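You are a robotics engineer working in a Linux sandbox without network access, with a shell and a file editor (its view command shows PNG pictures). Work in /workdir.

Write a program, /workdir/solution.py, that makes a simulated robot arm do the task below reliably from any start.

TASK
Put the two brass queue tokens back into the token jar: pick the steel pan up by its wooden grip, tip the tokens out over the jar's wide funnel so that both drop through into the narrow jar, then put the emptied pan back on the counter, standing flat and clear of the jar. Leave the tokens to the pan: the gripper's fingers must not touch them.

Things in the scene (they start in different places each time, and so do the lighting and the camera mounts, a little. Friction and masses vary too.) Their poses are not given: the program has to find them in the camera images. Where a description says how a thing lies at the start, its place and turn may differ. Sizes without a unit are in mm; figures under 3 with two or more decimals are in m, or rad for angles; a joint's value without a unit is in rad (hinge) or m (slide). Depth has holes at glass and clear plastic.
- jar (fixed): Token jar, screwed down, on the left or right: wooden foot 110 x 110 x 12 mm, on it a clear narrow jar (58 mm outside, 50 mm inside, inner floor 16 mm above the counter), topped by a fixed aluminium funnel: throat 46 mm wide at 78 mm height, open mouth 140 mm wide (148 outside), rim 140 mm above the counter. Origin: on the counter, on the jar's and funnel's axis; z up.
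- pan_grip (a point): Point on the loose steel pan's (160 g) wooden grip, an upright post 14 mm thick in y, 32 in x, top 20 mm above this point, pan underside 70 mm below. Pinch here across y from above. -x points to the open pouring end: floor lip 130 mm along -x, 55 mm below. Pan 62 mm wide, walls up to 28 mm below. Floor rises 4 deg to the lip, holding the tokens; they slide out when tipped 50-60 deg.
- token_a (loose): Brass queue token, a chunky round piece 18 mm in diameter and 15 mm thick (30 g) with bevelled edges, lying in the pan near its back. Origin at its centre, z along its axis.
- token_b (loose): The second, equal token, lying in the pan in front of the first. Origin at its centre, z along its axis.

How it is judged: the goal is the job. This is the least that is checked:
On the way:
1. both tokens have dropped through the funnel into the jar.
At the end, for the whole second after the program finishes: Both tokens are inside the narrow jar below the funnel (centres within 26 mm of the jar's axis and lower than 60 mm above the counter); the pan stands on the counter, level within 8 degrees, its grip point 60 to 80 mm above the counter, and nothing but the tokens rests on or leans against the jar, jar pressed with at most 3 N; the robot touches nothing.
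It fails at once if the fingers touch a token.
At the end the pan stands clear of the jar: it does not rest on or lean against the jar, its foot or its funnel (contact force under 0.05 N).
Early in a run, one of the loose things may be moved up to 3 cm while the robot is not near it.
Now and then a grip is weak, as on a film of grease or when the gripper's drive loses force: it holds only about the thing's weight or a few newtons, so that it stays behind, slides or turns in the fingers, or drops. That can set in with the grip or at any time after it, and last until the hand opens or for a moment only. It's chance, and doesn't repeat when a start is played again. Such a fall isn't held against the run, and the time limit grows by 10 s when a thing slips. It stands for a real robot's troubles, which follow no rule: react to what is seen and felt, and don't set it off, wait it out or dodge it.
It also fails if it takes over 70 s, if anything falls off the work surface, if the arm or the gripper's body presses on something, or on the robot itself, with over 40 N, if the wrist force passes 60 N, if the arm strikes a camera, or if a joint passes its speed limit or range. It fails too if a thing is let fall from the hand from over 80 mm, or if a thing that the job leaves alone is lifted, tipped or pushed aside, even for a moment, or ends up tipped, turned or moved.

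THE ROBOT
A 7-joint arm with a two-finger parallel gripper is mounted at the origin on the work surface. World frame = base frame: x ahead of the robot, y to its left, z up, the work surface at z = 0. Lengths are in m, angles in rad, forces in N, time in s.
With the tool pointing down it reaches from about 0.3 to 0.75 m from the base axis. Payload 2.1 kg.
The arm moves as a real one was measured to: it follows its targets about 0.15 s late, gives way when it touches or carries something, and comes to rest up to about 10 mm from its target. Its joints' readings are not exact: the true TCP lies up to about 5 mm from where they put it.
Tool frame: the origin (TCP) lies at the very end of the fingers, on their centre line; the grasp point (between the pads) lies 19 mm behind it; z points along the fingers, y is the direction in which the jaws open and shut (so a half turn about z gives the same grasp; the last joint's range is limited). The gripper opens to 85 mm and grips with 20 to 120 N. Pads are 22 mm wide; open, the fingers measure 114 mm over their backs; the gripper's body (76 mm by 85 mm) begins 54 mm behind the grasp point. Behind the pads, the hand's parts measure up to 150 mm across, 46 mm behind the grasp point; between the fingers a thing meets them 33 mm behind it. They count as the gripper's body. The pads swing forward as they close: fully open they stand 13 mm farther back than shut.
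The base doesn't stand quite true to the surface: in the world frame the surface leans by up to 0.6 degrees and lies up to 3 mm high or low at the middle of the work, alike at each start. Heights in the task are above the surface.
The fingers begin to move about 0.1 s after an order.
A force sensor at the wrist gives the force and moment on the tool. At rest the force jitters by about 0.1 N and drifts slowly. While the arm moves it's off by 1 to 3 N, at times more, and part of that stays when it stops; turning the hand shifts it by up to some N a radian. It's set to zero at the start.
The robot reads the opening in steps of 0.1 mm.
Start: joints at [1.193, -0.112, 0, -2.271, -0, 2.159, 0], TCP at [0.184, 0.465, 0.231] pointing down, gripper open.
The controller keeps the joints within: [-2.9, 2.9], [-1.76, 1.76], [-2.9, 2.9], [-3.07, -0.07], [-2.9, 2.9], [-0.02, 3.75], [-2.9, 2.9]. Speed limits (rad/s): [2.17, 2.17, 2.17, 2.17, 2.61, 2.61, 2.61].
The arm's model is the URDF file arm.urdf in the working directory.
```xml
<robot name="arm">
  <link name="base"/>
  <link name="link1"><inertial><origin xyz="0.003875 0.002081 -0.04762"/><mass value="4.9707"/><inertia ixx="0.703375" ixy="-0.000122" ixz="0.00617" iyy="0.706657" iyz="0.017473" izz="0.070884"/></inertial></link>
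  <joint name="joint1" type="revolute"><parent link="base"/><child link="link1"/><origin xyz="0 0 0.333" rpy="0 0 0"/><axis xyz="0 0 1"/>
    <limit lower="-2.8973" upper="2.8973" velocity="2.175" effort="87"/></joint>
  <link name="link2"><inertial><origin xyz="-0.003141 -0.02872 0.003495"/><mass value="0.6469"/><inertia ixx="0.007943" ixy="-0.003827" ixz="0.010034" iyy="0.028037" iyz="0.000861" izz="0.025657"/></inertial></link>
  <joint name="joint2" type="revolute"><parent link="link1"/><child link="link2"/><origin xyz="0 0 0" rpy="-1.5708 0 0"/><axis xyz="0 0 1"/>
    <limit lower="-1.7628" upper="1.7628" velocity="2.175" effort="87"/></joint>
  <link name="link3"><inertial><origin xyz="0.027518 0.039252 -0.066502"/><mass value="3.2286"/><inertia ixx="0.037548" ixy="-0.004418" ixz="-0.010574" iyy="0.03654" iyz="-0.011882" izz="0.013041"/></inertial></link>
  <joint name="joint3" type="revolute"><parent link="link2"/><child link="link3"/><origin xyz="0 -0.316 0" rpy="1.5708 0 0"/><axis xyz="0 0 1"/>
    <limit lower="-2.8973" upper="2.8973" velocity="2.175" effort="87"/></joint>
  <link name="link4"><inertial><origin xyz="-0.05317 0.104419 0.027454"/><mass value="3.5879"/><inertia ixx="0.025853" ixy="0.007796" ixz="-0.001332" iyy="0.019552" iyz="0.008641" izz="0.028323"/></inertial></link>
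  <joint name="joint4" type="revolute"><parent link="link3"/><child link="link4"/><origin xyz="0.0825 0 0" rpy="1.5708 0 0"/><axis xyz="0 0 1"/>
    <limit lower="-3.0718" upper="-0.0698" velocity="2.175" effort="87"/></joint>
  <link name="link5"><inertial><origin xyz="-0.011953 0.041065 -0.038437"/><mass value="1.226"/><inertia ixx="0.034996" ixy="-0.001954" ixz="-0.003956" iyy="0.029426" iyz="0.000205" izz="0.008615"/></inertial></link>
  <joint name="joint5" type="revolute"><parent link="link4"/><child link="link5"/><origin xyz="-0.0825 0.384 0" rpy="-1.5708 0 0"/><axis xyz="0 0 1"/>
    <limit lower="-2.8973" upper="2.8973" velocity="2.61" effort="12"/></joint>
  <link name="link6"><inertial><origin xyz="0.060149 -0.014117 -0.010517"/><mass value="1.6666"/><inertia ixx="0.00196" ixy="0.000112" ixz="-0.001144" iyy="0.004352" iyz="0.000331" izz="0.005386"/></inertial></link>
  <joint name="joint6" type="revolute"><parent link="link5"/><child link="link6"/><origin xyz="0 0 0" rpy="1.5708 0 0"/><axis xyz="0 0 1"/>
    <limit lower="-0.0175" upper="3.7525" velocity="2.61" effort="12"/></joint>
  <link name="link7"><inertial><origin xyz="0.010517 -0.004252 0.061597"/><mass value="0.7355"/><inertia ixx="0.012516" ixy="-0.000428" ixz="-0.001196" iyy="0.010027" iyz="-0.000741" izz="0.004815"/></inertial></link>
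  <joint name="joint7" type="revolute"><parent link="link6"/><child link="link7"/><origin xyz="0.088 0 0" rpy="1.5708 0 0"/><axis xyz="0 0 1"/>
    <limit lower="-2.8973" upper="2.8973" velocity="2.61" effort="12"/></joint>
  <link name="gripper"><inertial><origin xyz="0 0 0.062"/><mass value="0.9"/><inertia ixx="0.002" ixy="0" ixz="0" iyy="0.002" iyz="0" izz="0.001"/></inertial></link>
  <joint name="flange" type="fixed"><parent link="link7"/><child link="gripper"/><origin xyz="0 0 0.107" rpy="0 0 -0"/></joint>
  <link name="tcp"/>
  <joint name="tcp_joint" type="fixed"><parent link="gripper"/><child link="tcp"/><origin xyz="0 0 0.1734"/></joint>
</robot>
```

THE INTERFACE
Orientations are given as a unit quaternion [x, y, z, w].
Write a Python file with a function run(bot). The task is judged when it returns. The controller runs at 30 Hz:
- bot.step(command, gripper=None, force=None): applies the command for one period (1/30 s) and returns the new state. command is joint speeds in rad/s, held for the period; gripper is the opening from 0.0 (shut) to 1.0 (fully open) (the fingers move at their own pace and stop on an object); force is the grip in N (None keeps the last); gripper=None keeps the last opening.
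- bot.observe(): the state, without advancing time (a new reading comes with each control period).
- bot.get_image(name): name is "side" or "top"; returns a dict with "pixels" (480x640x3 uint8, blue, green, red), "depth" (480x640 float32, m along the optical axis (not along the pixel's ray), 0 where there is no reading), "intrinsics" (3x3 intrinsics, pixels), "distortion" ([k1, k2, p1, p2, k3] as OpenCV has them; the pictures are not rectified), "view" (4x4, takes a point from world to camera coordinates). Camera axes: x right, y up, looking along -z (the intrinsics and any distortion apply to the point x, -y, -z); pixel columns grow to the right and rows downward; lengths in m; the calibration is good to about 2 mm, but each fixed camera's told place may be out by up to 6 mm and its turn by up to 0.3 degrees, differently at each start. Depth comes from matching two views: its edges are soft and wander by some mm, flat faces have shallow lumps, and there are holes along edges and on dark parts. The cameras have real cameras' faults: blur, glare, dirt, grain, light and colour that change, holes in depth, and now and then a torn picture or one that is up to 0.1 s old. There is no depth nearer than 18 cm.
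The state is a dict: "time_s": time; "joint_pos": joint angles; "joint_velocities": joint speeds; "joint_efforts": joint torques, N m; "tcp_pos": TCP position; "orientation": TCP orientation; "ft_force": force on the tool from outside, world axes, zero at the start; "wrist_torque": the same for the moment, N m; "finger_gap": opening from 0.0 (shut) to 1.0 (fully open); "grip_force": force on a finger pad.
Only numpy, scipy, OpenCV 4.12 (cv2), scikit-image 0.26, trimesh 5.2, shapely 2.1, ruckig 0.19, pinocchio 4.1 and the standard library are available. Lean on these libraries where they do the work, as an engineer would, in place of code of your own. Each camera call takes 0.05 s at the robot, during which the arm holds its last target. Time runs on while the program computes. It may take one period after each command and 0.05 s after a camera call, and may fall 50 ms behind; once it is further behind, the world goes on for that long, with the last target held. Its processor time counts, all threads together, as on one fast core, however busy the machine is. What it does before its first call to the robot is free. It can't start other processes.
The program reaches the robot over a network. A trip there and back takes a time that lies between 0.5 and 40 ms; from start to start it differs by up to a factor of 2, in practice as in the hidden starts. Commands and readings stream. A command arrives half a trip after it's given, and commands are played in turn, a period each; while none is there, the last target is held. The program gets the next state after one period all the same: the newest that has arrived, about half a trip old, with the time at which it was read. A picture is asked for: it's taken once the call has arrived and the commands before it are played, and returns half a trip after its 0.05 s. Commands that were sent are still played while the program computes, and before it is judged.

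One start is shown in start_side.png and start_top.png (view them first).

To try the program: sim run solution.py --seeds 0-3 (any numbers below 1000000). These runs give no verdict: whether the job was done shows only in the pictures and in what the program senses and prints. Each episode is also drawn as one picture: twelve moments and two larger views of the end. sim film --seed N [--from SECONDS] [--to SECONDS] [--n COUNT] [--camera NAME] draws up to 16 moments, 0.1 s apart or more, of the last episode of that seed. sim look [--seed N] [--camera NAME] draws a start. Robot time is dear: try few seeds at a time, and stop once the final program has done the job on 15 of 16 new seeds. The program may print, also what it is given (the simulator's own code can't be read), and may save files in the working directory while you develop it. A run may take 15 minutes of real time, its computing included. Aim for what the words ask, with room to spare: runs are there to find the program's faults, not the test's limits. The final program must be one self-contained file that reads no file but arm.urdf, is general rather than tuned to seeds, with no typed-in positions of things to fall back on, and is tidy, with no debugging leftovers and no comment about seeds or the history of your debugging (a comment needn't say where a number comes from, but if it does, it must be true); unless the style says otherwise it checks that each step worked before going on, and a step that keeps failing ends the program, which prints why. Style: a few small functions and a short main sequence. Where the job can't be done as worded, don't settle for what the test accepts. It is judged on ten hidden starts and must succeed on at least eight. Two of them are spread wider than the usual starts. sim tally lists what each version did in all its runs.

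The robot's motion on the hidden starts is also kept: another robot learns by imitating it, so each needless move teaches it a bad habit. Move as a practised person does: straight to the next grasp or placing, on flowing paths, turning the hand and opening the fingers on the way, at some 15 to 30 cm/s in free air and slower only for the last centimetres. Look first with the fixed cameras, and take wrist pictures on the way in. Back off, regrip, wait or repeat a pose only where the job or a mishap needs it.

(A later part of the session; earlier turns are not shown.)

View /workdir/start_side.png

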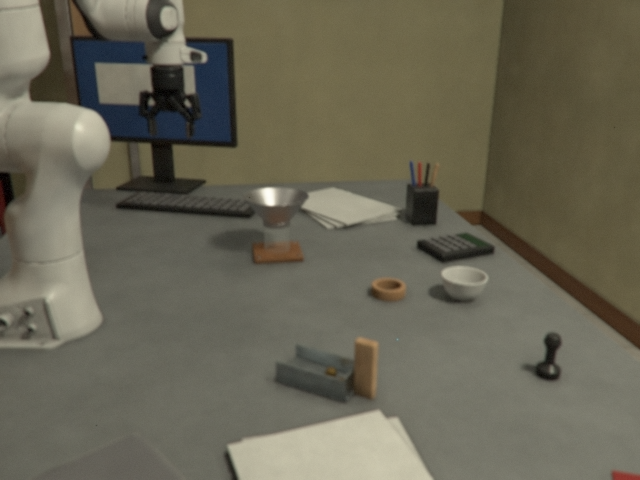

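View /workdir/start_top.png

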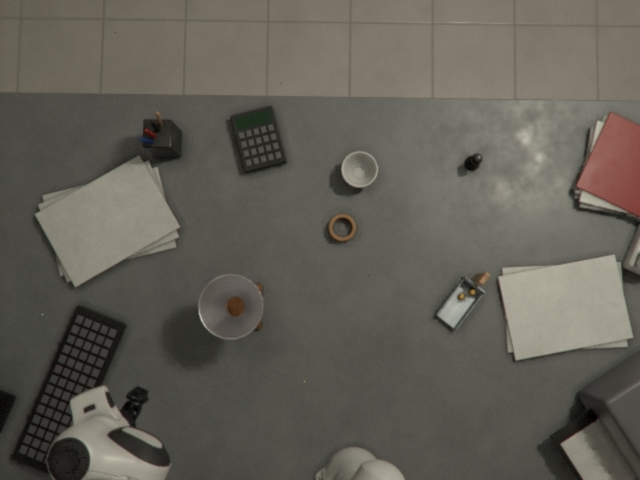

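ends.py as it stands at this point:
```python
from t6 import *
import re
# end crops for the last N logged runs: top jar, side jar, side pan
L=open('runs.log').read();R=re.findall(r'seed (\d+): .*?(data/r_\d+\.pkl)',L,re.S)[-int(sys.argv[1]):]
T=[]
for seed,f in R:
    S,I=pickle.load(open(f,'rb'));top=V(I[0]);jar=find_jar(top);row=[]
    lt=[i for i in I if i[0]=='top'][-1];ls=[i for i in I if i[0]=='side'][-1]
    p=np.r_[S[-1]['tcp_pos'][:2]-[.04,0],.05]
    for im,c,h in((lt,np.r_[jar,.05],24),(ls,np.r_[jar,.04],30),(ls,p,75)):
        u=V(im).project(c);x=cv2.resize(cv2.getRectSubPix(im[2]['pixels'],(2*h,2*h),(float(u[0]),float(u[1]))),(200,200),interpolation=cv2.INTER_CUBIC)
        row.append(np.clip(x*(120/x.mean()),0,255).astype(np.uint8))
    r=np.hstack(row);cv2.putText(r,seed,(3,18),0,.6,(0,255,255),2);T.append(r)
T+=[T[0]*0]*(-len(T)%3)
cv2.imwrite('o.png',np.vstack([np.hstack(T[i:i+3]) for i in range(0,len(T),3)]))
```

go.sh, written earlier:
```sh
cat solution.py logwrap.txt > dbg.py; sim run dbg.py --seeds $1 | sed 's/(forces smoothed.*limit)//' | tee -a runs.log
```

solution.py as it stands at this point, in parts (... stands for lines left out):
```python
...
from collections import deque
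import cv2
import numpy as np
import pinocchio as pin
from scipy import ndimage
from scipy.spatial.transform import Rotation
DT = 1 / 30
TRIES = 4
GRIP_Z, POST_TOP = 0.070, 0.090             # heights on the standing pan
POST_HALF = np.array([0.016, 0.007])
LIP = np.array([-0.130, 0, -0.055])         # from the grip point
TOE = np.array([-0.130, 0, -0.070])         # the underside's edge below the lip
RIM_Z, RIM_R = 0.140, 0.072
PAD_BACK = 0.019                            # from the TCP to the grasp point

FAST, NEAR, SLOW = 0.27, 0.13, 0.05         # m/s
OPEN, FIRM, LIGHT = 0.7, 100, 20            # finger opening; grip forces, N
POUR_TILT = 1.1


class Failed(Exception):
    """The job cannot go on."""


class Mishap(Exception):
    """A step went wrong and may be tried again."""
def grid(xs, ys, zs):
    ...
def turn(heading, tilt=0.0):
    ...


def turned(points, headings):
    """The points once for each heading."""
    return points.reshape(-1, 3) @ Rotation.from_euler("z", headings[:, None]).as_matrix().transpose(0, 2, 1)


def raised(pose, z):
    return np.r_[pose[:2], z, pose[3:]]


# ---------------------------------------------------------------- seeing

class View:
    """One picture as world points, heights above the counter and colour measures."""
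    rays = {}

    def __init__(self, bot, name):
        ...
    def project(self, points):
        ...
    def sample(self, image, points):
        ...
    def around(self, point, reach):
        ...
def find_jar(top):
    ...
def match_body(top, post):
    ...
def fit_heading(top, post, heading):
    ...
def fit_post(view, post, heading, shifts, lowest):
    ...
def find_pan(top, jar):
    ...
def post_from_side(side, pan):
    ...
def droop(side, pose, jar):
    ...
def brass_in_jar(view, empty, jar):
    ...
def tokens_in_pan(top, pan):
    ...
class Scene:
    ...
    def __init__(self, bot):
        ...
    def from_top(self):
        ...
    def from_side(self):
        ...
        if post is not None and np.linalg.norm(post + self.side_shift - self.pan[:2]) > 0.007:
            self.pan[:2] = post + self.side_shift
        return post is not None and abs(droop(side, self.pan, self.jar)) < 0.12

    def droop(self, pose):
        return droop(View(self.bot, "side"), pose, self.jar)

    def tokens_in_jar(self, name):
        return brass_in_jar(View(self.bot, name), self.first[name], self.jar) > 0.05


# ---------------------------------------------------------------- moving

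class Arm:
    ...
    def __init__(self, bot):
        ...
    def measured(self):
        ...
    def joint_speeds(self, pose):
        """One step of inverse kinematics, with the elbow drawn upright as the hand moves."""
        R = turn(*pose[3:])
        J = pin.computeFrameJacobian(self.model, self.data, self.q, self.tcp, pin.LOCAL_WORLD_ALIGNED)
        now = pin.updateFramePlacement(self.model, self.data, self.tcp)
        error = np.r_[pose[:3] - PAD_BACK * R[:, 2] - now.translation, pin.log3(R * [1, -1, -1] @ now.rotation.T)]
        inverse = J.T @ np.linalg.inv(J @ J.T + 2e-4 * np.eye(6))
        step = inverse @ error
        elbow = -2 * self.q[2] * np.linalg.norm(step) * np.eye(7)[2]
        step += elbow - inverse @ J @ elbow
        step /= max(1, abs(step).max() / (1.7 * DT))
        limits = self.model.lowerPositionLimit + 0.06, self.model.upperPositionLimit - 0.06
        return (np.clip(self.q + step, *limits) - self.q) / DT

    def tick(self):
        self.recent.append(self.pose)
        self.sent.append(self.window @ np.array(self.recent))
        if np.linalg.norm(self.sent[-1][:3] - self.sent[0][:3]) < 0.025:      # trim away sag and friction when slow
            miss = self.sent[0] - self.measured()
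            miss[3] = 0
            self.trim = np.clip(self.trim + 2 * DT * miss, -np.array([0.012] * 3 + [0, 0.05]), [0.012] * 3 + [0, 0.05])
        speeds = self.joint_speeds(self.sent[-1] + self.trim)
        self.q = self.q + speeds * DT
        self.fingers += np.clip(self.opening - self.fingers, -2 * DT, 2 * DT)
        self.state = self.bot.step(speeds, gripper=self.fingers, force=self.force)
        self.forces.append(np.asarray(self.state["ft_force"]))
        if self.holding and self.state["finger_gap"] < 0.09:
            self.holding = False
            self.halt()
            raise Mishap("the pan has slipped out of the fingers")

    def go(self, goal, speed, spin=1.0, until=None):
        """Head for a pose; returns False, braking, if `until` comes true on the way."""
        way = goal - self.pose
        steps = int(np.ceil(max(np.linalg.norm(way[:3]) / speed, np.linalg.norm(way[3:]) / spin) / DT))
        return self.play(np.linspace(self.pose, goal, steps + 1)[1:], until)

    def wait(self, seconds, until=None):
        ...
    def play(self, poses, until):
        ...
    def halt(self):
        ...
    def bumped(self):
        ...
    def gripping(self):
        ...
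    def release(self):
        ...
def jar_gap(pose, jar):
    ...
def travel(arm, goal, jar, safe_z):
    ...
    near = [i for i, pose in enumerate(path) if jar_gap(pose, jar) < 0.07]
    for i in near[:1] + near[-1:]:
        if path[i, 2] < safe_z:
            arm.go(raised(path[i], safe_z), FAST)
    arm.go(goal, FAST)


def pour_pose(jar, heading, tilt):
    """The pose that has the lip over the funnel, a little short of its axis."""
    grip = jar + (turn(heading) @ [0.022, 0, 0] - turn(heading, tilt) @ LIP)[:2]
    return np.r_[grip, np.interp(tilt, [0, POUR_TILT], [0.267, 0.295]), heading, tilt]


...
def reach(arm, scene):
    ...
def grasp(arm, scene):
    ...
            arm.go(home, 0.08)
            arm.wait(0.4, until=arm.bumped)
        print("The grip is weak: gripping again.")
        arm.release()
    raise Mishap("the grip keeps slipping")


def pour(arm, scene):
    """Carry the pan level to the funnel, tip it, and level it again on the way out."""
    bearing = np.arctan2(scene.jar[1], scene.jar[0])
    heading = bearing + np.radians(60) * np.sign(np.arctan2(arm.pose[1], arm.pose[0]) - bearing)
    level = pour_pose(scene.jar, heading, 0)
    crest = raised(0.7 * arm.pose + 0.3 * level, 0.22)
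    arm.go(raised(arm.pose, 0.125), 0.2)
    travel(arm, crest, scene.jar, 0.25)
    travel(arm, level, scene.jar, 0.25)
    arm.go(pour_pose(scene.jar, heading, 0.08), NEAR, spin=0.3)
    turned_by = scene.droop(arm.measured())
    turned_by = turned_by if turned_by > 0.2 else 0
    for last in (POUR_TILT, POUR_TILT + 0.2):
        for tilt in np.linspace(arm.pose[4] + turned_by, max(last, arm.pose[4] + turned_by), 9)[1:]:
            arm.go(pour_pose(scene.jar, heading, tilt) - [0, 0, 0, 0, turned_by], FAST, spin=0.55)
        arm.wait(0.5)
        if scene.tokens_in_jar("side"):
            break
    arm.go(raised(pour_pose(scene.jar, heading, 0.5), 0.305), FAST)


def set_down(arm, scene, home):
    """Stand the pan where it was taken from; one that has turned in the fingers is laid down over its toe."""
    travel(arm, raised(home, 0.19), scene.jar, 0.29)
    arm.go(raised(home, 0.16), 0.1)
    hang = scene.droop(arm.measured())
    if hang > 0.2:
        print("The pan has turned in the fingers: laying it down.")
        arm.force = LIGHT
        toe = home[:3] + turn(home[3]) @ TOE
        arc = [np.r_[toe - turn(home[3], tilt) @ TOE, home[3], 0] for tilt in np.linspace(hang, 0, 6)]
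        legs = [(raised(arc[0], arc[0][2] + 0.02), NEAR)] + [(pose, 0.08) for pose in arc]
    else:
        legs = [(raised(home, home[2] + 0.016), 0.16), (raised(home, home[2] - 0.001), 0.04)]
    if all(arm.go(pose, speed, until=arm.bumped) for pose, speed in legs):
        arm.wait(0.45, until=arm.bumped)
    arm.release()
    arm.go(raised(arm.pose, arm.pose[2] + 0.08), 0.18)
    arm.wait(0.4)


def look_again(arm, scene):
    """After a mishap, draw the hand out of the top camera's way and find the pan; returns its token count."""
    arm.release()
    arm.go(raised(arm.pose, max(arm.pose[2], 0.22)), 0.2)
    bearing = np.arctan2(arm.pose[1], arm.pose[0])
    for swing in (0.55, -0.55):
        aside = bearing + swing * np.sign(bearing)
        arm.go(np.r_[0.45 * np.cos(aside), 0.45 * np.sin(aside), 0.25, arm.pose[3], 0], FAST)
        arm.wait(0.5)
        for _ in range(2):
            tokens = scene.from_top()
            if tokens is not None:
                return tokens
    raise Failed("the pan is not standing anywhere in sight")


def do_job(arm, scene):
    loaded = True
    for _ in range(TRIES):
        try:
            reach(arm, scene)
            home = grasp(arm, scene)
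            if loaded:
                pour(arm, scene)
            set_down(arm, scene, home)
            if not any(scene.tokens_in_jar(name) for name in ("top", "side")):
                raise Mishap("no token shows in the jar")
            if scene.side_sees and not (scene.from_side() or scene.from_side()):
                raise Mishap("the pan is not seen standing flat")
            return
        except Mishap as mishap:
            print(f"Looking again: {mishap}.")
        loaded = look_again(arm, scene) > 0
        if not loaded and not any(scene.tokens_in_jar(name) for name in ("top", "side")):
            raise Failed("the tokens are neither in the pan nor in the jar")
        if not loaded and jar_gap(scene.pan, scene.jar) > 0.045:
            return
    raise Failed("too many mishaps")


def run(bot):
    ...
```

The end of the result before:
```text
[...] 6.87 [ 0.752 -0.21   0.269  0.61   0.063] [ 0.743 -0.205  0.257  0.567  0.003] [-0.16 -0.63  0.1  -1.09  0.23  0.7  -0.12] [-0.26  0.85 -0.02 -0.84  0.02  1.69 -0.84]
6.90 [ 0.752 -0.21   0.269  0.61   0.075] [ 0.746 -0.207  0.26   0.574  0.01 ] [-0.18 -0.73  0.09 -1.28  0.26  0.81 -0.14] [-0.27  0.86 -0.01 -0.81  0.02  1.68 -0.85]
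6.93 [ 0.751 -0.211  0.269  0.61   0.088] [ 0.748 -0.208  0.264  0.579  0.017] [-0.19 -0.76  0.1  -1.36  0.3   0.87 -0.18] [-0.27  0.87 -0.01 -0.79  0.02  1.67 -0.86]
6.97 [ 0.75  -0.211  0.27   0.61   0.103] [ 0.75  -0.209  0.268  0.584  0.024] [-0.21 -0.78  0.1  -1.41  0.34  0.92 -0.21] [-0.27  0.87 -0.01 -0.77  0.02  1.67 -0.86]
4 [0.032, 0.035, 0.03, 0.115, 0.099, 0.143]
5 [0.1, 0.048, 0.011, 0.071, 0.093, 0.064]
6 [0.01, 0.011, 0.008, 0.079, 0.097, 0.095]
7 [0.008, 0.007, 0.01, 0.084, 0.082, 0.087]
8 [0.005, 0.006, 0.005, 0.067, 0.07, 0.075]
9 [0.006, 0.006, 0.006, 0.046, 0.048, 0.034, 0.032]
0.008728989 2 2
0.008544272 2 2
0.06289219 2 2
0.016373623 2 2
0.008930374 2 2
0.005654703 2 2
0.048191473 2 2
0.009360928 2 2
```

```bash
cd /workdir; python3 - <<'E'
s=open('solution.py').read()
def rep(a,b):
    global s
    assert s.count(a)==1,a
    s=s.replace(a,b)
a=s.index("        if np.linalg.norm(self.sent[-1][:3]");b=s.index("        speeds = self.joint_speeds")
s=s[:a]+'''        steady = abs(self.sent[-1] - self.sent[0]) < TRIM / 2                  # trim sag and friction on steady axes
        self.trim = np.clip(self.trim + 1.2 * DT * steady * (self.sent[0] - self.measured()), -TRIM, TRIM)
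'''+s[b:]
rep("POUR_TILT = 1.1\n","POUR_TILT = 1.1\nTRIM = np.array([0.01, 0.01, 0.01, 0.02, 0.04])     # the most added to a pose to make the arm reach it\n")
a=s.index("def pour(arm");b=s.index("def set_down")
s=s[:a]+'''def pour(arm, scene):
    """Carry the pan level to the funnel, tip it, and start to level it on the way out."""
    heading = pour_heading(scene.jar, arm.pose)
    level = pour_pose(scene.jar, heading, 0)
    arm.go(raised(arm.pose, 0.125), 0.2)
    travel(arm, raised(0.7 * arm.pose + 0.3 * level, 0.22), scene.jar, 0.25)
    travel(arm, short_of(arm.pose, level, 0.03), scene.jar, 0.25)
    arm.go(level, 0.1, spin=0.5)
    arm.go(pour_pose(scene.jar, heading, 0.06), NEAR, spin=0.3)
    turned_by = scene.droop(arm.measured())
    turned_by = turned_by if turned_by > 0.15 else 0
    for tilt in np.linspace(arm.pose[4] + turned_by, POUR_TILT, 9)[1:]:
        arm.go(pour_pose(scene.jar, heading, tilt) - [0, 0, 0, 0, turned_by], FAST, spin=0.55)
    arm.wait(0.3)
    arm.go(raised(pour_pose(scene.jar, heading, 0.5), 0.3), FAST)


'''+s[b:]
rep('''def pour_pose(''','''def pour_heading(jar, pose):
    """Pour across the arm from the pan's side; the farther the jar, the more the grip swings in to stay in reach."""
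    bearing = np.arctan2(jar[1], jar[0])
    across = np.radians(np.interp(np.hypot(*jar), [0.58, 0.76], [60, 120]))
    return bearing + across * np.sign(np.arctan2(pose[1], pose[0]) - bearing)


def pour_pose(''')
rep('''# ---------------------------------------------------------------- seeing''','''def short_of(start, goal, distance):
    return goal + (start - goal) * min(1, distance / np.linalg.norm((goal - start)[:3]))


# ---------------------------------------------------------------- seeing''')
rep('''    travel(arm, raised(home, 0.19), scene.jar, 0.29)
    arm.go(raised(home, 0.16), 0.1)
''','''    travel(arm, raised(home, 0.195), scene.jar, 0.29)
    arm.go(raised(home, 0.15), 0.11)
''')
rep('''    def tokens_in_jar(self, name):
        return brass_in_jar(View(self.bot, name), self.first[name], self.jar) > 0.05''','''    def tokens_in_jar(self):
        return any(brass_in_jar(View(self.bot, name), self.first[name], self.jar) > 0.08 for name in ("top", "side", "top"))''')
s=s.replace('any(scene.tokens_in_jar(name) for name in ("top", "side"))','scene.tokens_in_jar()')
open('solution.py','w').write(s)
E
cat > kin.py <<'E'
# kinematic dry run over a wide range of layouts
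import solution as so,numpy as np,pinocchio as pin,itertools
from scipy.spatial.transform import Rotation as Ro
m=pin.buildModelFromUrdf('arm.urdf');d=m.createData();f=m.getFrameId('tcp')
class Bot:
    def __init__(s):s.q=np.array([1.193,-0.112,0,-2.271,0,2.159,0]);s.Q=[];s.V=[];s.g=1;s.E=[];s.P=[]
    def observe(s):
        pin.framesForwardKinematics(m,d,s.q);T=d.oMf[f]
        return dict(joint_pos=s.q,tcp_pos=T.translation.copy(),orientation=Ro.from_matrix(T.rotation).as_quat(),ft_force=np.zeros(3),finger_gap=max(s.g,.15),grip_force=100)
    def step(s,c,gripper,force):
        s.q=s.q+c/30;s.g=gripper;s.Q.append(s.q);s.V.append(c);o=s.observe();s.E.append(np.linalg.norm(s.arm.measured()[:3]-s.arm.sent[-2][:3]));s.P.append((s.arm.sent[-1],s.arm.holding));return o
class Sc:
    side_sees=True
    def from_side(s):return True
    def droop(s,p):return 0
    def tokens_in_jar(s):return True
so.TRIM=so.TRIM*0
rng=np.random.default_rng(0);out=[]
box=so.grid(np.linspace(-.13,.016,8),[-.031,0,.031],-.07).reshape(-1,3)
for k in range(150):
    sg=rng.choice([-1,1]);sc=Sc();sc.jar=np.array([rng.uniform(.40,.70),sg*rng.uniform(.06,.35)]);sc.pan=np.array([rng.uniform(.40,.72),-sg*rng.uniform(.06,.35),.07,rng.uniform(-1,1),0])
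    if so.jar_gap(sc.pan,sc.jar)<.08:continue
    b=Bot();a=b.arm=so.Arm(b);so.do_job(a,sc);Q=np.array(b.Q);mg=np.minimum(Q-m.lowerPositionLimit,m.upperPositionLimit-Q)
    cl=1
    for p,h in b.P:
        P=p[:3]+(box if h else np.array([[0,-.045,-.019],[0,.045,-.019],[0,0,-.019]]))@so.turn(*p[3:]).T;r=np.linalg.norm(P[:,:2]-sc.jar,axis=1)
        cl=min(cl,np.hypot(np.maximum(r-.074,0),np.maximum(P[:,2]-.14,0)).min() if p[4]<.4 else 1)
    out.append([*sc.jar,*sc.pan[[0,1,3]],mg.min(),mg.min(0).argmin()+1,abs(np.array(b.V)).max(),max(b.E),cl,len(Q)/30])
out=np.array(out);np.set_printoptions(precision=3,suppress=True,linewidth=200)
for c,sg,n in((5,1,'margin'),(7,-1,'speed'),(8,-1,'err'),(9,1,'clear')):print(n);print(out[np.argsort(sg*out[:,c])[:5]])
print((out[:,7]>1.69).mean())
E
python3 kin.py
```

```text
margin
[[ 0.69  -0.223  0.483  0.13   0.776  0.06   4.     1.7    0.254  0.023 13.2  ]
 [ 0.694 -0.338  0.448  0.342  0.78   0.06   4.     1.7    0.294  0.023 14.6  ]
 [ 0.688 -0.328  0.639  0.31  -0.506  0.06   4.     1.7    0.284  0.023 15.233]
 [ 0.663 -0.333  0.484  0.064 -0.034  0.06   4.     1.7    0.255  0.023 14.067]
 [ 0.691 -0.32   0.707  0.235  0.03   0.06   4.     1.7    0.298  0.023 14.567]]
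speed
[[ 0.663 -0.333  0.484  0.064 -0.034  0.06   4.     1.7    0.255  0.023 14.067]
 [ 0.507 -0.213  0.472  0.285 -0.66   0.683  4.     1.7    0.009  0.023 14.467]
 [ 0.5    0.178  0.678 -0.187  0.766  0.546  4.     1.7    0.023  0.023 15.033]
 [ 0.481  0.072  0.405 -0.296  0.826  0.191  4.     1.7    0.014  0.023 15.467]
 [ 0.683  0.166  0.434 -0.242  0.854  0.246  4.     1.7    0.     0.023 16.633]]
err
[[ 0.675 -0.278  0.488  0.332 -0.95   0.06   4.     1.7    0.337  0.023 16.333]
 [ 0.691 -0.32   0.707  0.235  0.03   0.06   4.     1.7    0.298  0.023 14.567]
 [ 0.694 -0.338  0.448  0.342  0.78   0.06   4.     1.7    0.294  0.023 14.6  ]
 [ 0.688 -0.328  0.639  0.31  -0.506  0.06   4.     1.7    0.284  0.023 15.233]
 [ 0.674  0.333  0.657 -0.095 -0.751  0.06   4.     1.7    0.272  0.023 14.233]]
clear
[[ 0.679  0.079  0.669 -0.079 -0.311  0.608  4.     1.359  0.     0.023 15.433]
 [ 0.522  0.324  0.414 -0.299 -0.169  0.2    4.     1.16   0.     0.023 16.4  ]
 [ 0.514 -0.185  0.556  0.343  0.551  0.714  7.     1.455  0.     0.023 13.967]
 [ 0.637  0.221  0.471 -0.222 -0.976  0.302  4.     0.95   0.     0.023 14.8  ]
 [ 0.421 -0.287  0.552  0.098 -0.268  0.625  4.     1.629  0.     0.023 13.633]]
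0.4533333333333333
```

```bash
cd /workdir; sed -i 's/\[0.58, 0.76\], \[60, 120\]/[0.56, 0.68], [60, 90]/' solution.py
python3 - <<'E'
s=open('kin.py').read()
s=s.replace("max(b.E),cl,len(Q)/30])","max(b.E),cl,len(Q)/30,abs(np.array(b.V)).max(0).argmax()+1,*b.P[abs(np.array(b.V)).max(1).argmax()][0][[2,4]],abs(np.array(b.V)).max(1).argmax()/30])").replace("rng.uniform(.40,.70),sg*rng.uniform(.06,.35)","rng.uniform(.44,.68),sg*rng.uniform(.06,.33)")
s+="print(out[out[:,7]>1.5][:25])\n"
open('kin.py','w').write(s)
E
python3 kin.py
```

```text
margin
[[ 0.505  0.071  0.405 -0.296  0.826  0.191  4.     1.7    0.015  0.023 15.433  7.     0.274  0.311 11.567]
 [ 0.543  0.286  0.405 -0.268 -0.203  0.197  4.     1.12   0.     0.023 15.767  5.     0.299  0.658 10.867]
 [ 0.538  0.306  0.414 -0.299 -0.169  0.2    4.     1.095  0.     0.023 16.233  5.     0.299  0.658 11.167]
 [ 0.471  0.08   0.423 -0.312  0.268  0.208  4.     1.7    0.032  0.023 14.667  7.     0.256  0.225 11.333]
 [ 0.483  0.165  0.42  -0.271 -0.824  0.215  4.     1.443  0.     0.023 14.933  7.     0.299  0.658 10.467]]
speed
[[ 0.666  0.159  0.434 -0.242  0.854  0.246  4.     1.7    0.002  0.023 16.2    7.     0.242  0.2   12.567]
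 [ 0.555 -0.123  0.657  0.328 -0.468  0.723  7.     1.7    0.029  0.023 13.7    7.     0.232  0.135 10.567]
 [ 0.54  -0.206  0.436  0.178 -0.999  0.564  4.     1.7    0.01   0.023 14.9    7.     0.242  0.188 11.467]
 [ 0.56  -0.11   0.495  0.227 -0.714  0.699  4.     1.7    0.007  0.023 14.433  7.     0.242  0.175 11.1  ]
 [ 0.493 -0.216  0.655  0.156 -0.509  0.71   7.     1.7    0.028  0.023 13.667  7.     0.227  0.117 10.633]]
err
[[ 0.456  0.285  0.522 -0.154  0.988  0.403  4.     1.7    0.033  0.023 14.8    7.     0.269  0.292 11.133]
 [ 0.471  0.08   0.423 -0.312  0.268  0.208  4.     1.7    0.032  0.023 14.667  7.     0.256  0.225 11.333]
 [ 0.533 -0.225  0.613  0.251 -0.83   0.725  7.     1.7    0.029  0.023 14.467  7.     0.267  0.284 10.8  ]
 [ 0.555 -0.123  0.657  0.328 -0.468  0.723  7.     1.7    0.029  0.023 13.7    7.     0.232  0.135 10.567]
 [ 0.493 -0.216  0.655  0.156 -0.509  0.71   7.     1.7    0.028  0.023 13.667  7.     0.227  0.117 10.633]]
clear
[[ 0.67   0.16   0.577 -0.232  0.697  0.422  4.     1.664  0.     0.023 16.133  7.     0.268  0.289 12.167]
 [ 0.538  0.306  0.414 -0.299 -0.169  0.2    4.     1.095  0.     0.023 16.233  5.     0.299  0.658 11.167]
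 [ 0.505 -0.293  0.682  0.208 -0.311  0.727  7.     1.515  0.     0.023 14.467  7.     0.282  0.346 10.533]
 [ 0.675 -0.318  0.448  0.342  0.78   0.777  4.     1.382  0.     0.023 14.733  4.     0.296  0.464  9.8  ]
 [ 0.612 -0.234  0.596  0.081 -0.507  0.656  4.     1.64   0.     0.023 14.433  7.     0.278  0.286 10.733]]
0.4228187919463087
[[ 0.505  0.071  0.405 -0.296  0.826  0.191  4.     1.7    0.015  0.023 15.433  7.     0.274  0.311 11.567]
 [ 0.586  0.257  0.574 -0.331  0.632  0.371  4.     1.7    0.012  0.023 16.067  7.     0.257  0.261 12.333]
 [ 0.57  -0.141  0.535  0.068 -0.751  0.585  4.     1.659  0.     0.023 14.667  7.     0.293  0.35  10.7  ]
 [ 0.566  0.144  0.555 -0.318  0.868  0.358  4.     1.7    0.02   0.023 15.733  7.     0.272  0.304 11.867]
 [ 0.488 -0.085  0.586  0.147  0.344  0.581  4.     1.7    0.012  0.023 12.967  7.     0.299  0.484  9.3  ]
 [ 0.666  0.159  0.434 -0.242  0.854  0.246  4.     1.7    0.002  0.023 16.2    7.     0.242  0.2   12.567]
 [ 0.668 -0.184  0.642  0.204  0.059  0.769  4.     1.661  0.     0.023 13.633  7.     0.269  0.253 10.2  ]
 [ 0.629  0.172  0.635 -0.266  0.864  0.461  4.     1.7    0.001  0.023 16.333  7.     0.266  0.281 12.4  ]
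 [ 0.555 -0.123  0.657  0.328 -0.468  0.723  7.     1.7    0.029  0.023 13.7    7.     0.232  0.135 10.567]
 [ 0.569  0.18   0.698 -0.072  0.464  0.635  4.     1.7    0.     0.023 14.733  7.     0.294  0.376 10.867]
 [ 0.494 -0.094  0.492  0.23   0.108  0.606  4.     1.7    0.014  0.023 12.6    7.     0.252  0.18   9.467]
 [ 0.575  0.138  0.532 -0.297  0.253  0.342  4.     1.7    0.016  0.023 14.9    7.     0.254  0.234 11.5  ]
 [ 0.67   0.16   0.577 -0.232  0.697  0.422  4.     1.664  0.     0.023 16.133  7.     0.268  0.289 12.167]
 [ 0.505 -0.293  0.682  0.208 -0.311  0.727  7.     1.515  0.     0.023 14.467  7.     0.282  0.346 10.533]
 [ 0.67  -0.31   0.639  0.31  -0.506  0.801  4.     1.68   0.     0.023 14.767  7.     0.262  0.283 10.9  ]
 [ 0.575  0.216  0.462 -0.213  0.047  0.295  4.     1.561  0.     0.023 14.733  7.     0.265  0.276 11.167]
 [ 0.461  0.325  0.583 -0.062  0.545  0.534  4.     1.7    0.008  0.023 14.167  7.     0.261  0.241 10.767]
 [ 0.579  0.223  0.708 -0.081 -0.     0.632  4.     1.7    0.005  0.023 13.967  7.     0.296  0.406 10.333]
 [ 0.535  0.296  0.551 -0.325  0.532  0.351  4.     1.636  0.     0.023 16.333  7.     0.269  0.312 12.3  ]
 [ 0.471  0.08   0.423 -0.312  0.268  0.208  4.     1.7    0.032  0.023 14.667  7.     0.256  0.225 11.333]
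 [ 0.559  0.104  0.616 -0.152  0.422  0.517  4.     1.7    0.001  0.023 14.7    7.     0.284  0.263 11.2  ]
 [ 0.562 -0.273  0.43   0.228 -0.606  0.619  4.     1.7    0.006  0.023 14.5    7.     0.255  0.251 10.867]
 [ 0.456  0.285  0.522 -0.154  0.988  0.403  4.     1.7    0.033  0.023 14.8    7.     0.269  0.292 11.133]
 [ 0.557 -0.174  0.681  0.085  0.417  0.716  4.     1.7    0.006  0.023 13.1    7.     0.298  0.431  9.533]
 [ 0.54  -0.206  0.436  0.178 -0.999  0.564  4.     1.7    0.01   0.023 14.9    7.     0.242  0.188 11.467]]
```

```bash
cd /workdir; python3 - <<'E'
s=open('solution.py').read()
def rep(a,b):
    global s
    assert s.count(a)==1,a
    s=s.replace(a,b)
rep('''        steps = int(np.ceil(max(np.linalg.norm(way[:3]) / speed, np.linalg.norm(way[3:]) / spin) / DT))
''','''        wrist_turn = np.hypot(way[3] - (bearing(goal) - bearing(self.pose)), 1.3 * way[4])
        steps = int(np.ceil(max(np.linalg.norm(way[:3]) / speed, wrist_turn / spin) / DT))
''')
rep("spin=1.0","spin=1.25");rep("spin=0.55","spin=0.75");rep("spin=0.5)","spin=0.7)");rep("spin=0.3)","spin=0.4)")
rep("abs(step).max() / (1.7 * DT)","(abs(step) / (0.75 * DT * self.model.velocityLimit)).max()")
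rep('''def raised(''','''def bearing(place):
    return np.arctan2(place[1], place[0])


def raised(''')
rep('''    bearing = np.arctan2(jar[1], jar[0])
''','')
rep("return bearing + across * np.sign(np.arctan2(pose[1], pose[0]) - bearing)","return bearing(jar) + across * np.sign(bearing(pose) - bearing(jar))")
rep("    bearing = np.arctan2(arm.pose[1], arm.pose[0])\n","    over = bearing(arm.pose)\n")
rep("bearing + swing * np.sign(bearing)","over + swing * np.sign(over)")
open('solution.py','w').write(s)
E
python3 kin.py | sed -n 7,18p; bash go.sh 10-21; python3 ends.py 12
```

View /workdir/o.png

```text
speed
[[ 0.45   0.112  0.702 -0.107  0.704  0.489  4.     1.958  0.001  0.022 14.467  7.     0.296  0.404 10.533]
 [ 0.475  0.136  0.634 -0.225  0.8    0.486  4.     1.958  0.001  0.022 15.033  7.     0.293  0.397 10.933]
 [ 0.457  0.065  0.586 -0.115  0.951  0.485  4.     1.958  0.     0.022 14.933  7.     0.295  0.385 10.867]
 [ 0.488 -0.069  0.716  0.297 -0.753  0.575  4.     1.958  0.002  0.022 14.067  7.     0.295  0.425  9.867]
 [ 0.517 -0.102  0.717  0.327 -0.42   0.679  4.     1.958  0.003  0.022 13.767  7.     0.294  0.414  9.8  ]]
err
[[ 0.517 -0.102  0.717  0.327 -0.42   0.679  4.     1.958  0.003  0.022 13.767  7.     0.294  0.414  9.8  ]
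 [ 0.488 -0.069  0.716  0.297 -0.753  0.575  4.     1.958  0.002  0.022 14.067  7.     0.295  0.425  9.867]
 [ 0.643 -0.175  0.714  0.342  0.007  0.678  2.     1.631  0.001  0.022 13.9    4.     0.206  0.042 11.033]
 [ 0.45   0.112  0.702 -0.107  0.704  0.489  4.     1.958  0.001  0.022 14.467  7.     0.296  0.404 10.533]
 [ 0.578  0.166  0.717 -0.328 -0.696  0.5    4.     1.631  0.001  0.022 15.433  4.     0.204  0.032 12.6  ]]
seed 10: ran (15.37 s, 0.07 s of it while the program computed)
  peaks : {'wrist_N': 3.79, 'joint_speed': 0.7}
  printed:
    Done: brass shows in the jar and the pan is back on the counter.
    find_jar@0.0=[ 0.533 -0.203] find_pan@0.0=[ 0.525  0.085  0.07  -0.611  0.   ] post_from_side@0.0=[0.523 0.095] post_from_side@2.5=[0.523 0.098] droop@2.5=-0.015 droop@4.7=0.014 droop@6.6=0.048 droop@11.3=0.026 brass_in_jar@13.9=0.188 post_from_side@13.9=[0.524 0.1  ] droop@13.9=-0.006
    data/r_95557.pkl
seed 11: ran (23.22 s)
  peaks : {'wrist_N': 4.1, 'joint_speed': 0.67}
  printed:
    Looking again: the fingers did not close on the post.
    Done: brass shows in the jar and the pan is back on the counter.
    find_jar@0.0=[ 0.438 -0.081] find_pan@0.0=[ 0.493  0.123  0.07  -0.506  0.   ] post_from_side@0.0=None find_pan@1.7=[ 0.493  0.118  0.07  -2.688  0.   ] tokens_in_pan@1.7=0 find_pan@7.7=[ 0.493  0.122  0.07  -0.524  0.   ] tokens_in_pan@7.7=2 find_pan@9.9=None droop@12.7=0.0 droop@14.6=0.126 droop@19.3=0.126 brass_in_jar@21.8=0.108
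    data/r_28338.pkl
seed 12: ran (15.97 s)
  peaks : {'wrist_N': 4.08, 'joint_speed': 0.54}
  printed:
    Done: brass shows in the jar and the pan is back on the counter.
    find_jar@0.0=[0.489 0.171] find_pan@0.0=[ 0.456 -0.208  0.07  -0.401  0.   ] post_from_side@0.0=[ 0.449 -0.203] post_from_side@3.3=[ 0.449 -0.204] droop@3.3=-0.031 droop@5.3=-0.014 droop@7.3=-0.03 droop@12.0=-0.01 brass_in_jar@14.5=0.189 post_from_side@14.5=[ 0.45  -0.197] droop@14.5=-0.014
    data/r_72242.pkl
seed 13: ran (18.11 s)
  peaks : {'wrist_N': 3.42, 'joint_speed': 0.45}
  printed:
    The grip is weak: gripping again.
    Done: brass shows in the jar and the pan is back on the counter.
    find_jar@0.0=[0.665 0.237] find_pan@0.0=[ 0.567 -0.235  0.07  -0.541  0.   ] post_from_side@0.0=[ 0.56  -0.229] post_from_side@3.5=[ 0.56  -0.229] droop@3.5=-0.022 droop@7.1=-0.028 droop@9.2=-0.019 droop@14.1=-0.031 brass_in_jar@16.6=0.135 post_from_side@16.6=[ 0.562 -0.226] droop@16.6=-0.03
    LOWGRIP 4.925 6.2917 16
    data/r_39832.pkl
seed 14: ran (15.6 s)
  peaks : {'wrist_N': 4.37, 'joint_speed': 0.69}
  printed:
    Done: brass shows in the jar and the pan is back on the counter.
    find_jar@0.0=[0.522 0.124] find_pan@0.0=[ 0.543 -0.149  0.07   0.244  0.   ] post_from_side@0.0=[ 0.545 -0.147] post_from_side@3.2=[ 0.545 -0.147] droop@3.2=-0.021 droop@5.3=0.002 droop@7.0=-0.019 droop@11.6=0.018 brass_in_jar@14.2=0.146 post_from_side@14.2=[ 0.544 -0.141] droop@14.2=-0.024
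    data/r_22676.pkl
seed 15: ran (15.35 s)
  peaks : {'wrist_N': 3.73, 'joint_speed': 0.68}
  printed:
    Done: brass shows in the jar and the pan is back on the counter.
    find_jar@0.0=[ 0.548 -0.14 ] find_pan@0.0=[ 0.498  0.17   0.07  -0.681  0.   ] post_from_side@0.0=None find_pan@1.6=None droop@4.3=0.023 droop@6.4=0.058 droop@11.4=0.012 brass_in_jar@13.9=0.173
    data/r_94588.pkl
seed 16: ran (15.42 s)
  peaks : {'wrist_N': 3.82, 'joint_speed': 0.68}
  printed:
    Done: brass shows in the jar and the pan is back on the counter.
    find_jar@0.0=[0.534 0.092] find_pan@0.0=[ 0.489 -0.119  0.07   0.227  0.   ] post_from_side@0.0=[ 0.49  -0.115] post_from_side@3.0=[ 0.49  -0.116] droop@3.0=0.01 droop@5.2=0.013 droop@6.8=-0.005 droop@11.4=0.018 brass_in_jar@13.9=0.287 post_from_side@13.9=[ 0.491 -0.12 ] droop@13.9=-0.013
    data/r_82035.pkl
seed 17: ran (14.95 s, 0.05 s of it while the program computed)
  peaks : {'wrist_N': 3.83, 'joint_speed': 0.7}
  printed:
    Done: brass shows in the jar and the pan is back on the counter.
    find_jar@0.0=[ 0.513 -0.176] find_pan@0.0=[ 0.602  0.136  0.07  -0.157  0.   ] post_from_side@0.0=[0.604 0.135] post_from_side@2.6=[0.605 0.139] droop@2.6=0.0 droop@4.8=0.045 droop@6.5=0.042 droop@10.9=0.07 brass_in_jar@13.5=0.153 post_from_side@13.5=[0.606 0.147] droop@13.5=0.0
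    data/r_88.pkl
seed 18: ran (16.98 s, 0.05 s of it while the program computed)
  peaks : {'wrist_N': 3.85, 'joint_speed': 0.68}
  printed:
    The grip is weak: gripping again.
    Done: brass shows in the jar and the pan is back on the counter.
    find_jar@0.0=[0.459 0.152] find_pan@0.0=[ 0.586 -0.159  0.07  -0.175  0.   ] post_from_side@0.0=[ 0.583 -0.151] post_from_side@3.4=[ 0.583 -0.151] droop@3.4=0.008 droop@7.0=-0.001 droop@8.6=-0.039 droop@13.0=0.024 brass_in_jar@15.5=0.132 post_from_side@15.5=[ 0.582 -0.145] droop@15.5=-0.028
    LOWGRIP 4.8 6.2 16
    data/r_5146.pkl
seed 19: ran (16.2 s)
  peaks : {'wrist_N': 6.83, 'joint_speed': 0.6}
  printed:
    Done: brass shows in the jar and the pan is back on the counter.
    find_jar@0.0=[0.637 0.233] find_pan@0.0=[ 0.594 -0.186  0.07  -0.209  0.   ] post_from_side@0.0=[ 0.588 -0.188] post_from_side@3.4=[ 0.588 -0.187] droop@3.4=-0.001 droop@5.5=-0.002 droop@7.5=0.038 droop@12.2=0.074 brass_in_jar@14.7=0.17 post_from_side@14.7=[ 0.596 -0.179] droop@14.7=-0.017
    data/r_51642.pkl
seed 20: ran (15.84 s)
  peaks : {'wrist_N': 3.59, 'joint_speed': 0.64}
  printed:
    Done: brass shows in the jar and the pan is back on the counter.
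    find_jar@0.0=[0.592 0.14 ] find_pan@0.0=[ 0.601 -0.189  0.07  -0.017  0.   ] post_from_side@0.0=[ 0.599 -0.184] post_from_side@3.4=[ 0.599 -0.185] droop@3.4=-0.018 droop@5.5=-0.002 droop@7.3=0.017 droop@11.9=0.025 brass_in_jar@14.4=0.24 post_from_side@14.4=[ 0.599 -0.191] droop@14.4=-0.003
    data/r_49339.pkl
seed 21: ran (15.53 s)
  peaks : {'wrist_N': 4.17, 'joint_speed': 0.73}
  printed:
    Done: brass shows in the jar and the pan is back on the counter.
    find_jar@0.0=[ 0.502 -0.131] find_pan@0.0=[ 0.607  0.182  0.07  -0.663  0.   ] post_from_side@0.0=[0.599 0.181] post_from_side@2.5=[0.598 0.18 ] droop@2.5=-0.019 droop@4.6=-0.005 droop@6.6=0.042 droop@11.5=0.044 brass_in_jar@14.1=0.205 post_from_side@14.1=[0.601 0.187] droop@14.1=-0.066
    data/r_91076.pkl
seed 10 drawn, picture: /workdir/pics/film_30_10.png
seed 11 drawn, picture: /workdir/pics/film_30_11.png
seed 12 drawn, picture: /workdir/pics/film_30_12.png
seed 13 drawn, picture: /workdir/pics/film_30_13.png
seed 14 drawn, picture: /workdir/pics/film_30_14.png
seed 15 drawn, picture: /workdir/pics/film_30_15.png
seed 16 drawn, picture: /workdir/pics/film_30_16.png
seed 17 drawn, picture: /workdir/pics/film_30_17.png
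seed 18 drawn, picture: /workdir/pics/film_30_18.png
seed 19 drawn, picture: /workdir/pics/film_30_19.png
seed 20 drawn, picture: /workdir/pics/film_30_20.png
seed 21 drawn, picture: /workdir/pics/film_30_21.png
12 run
```

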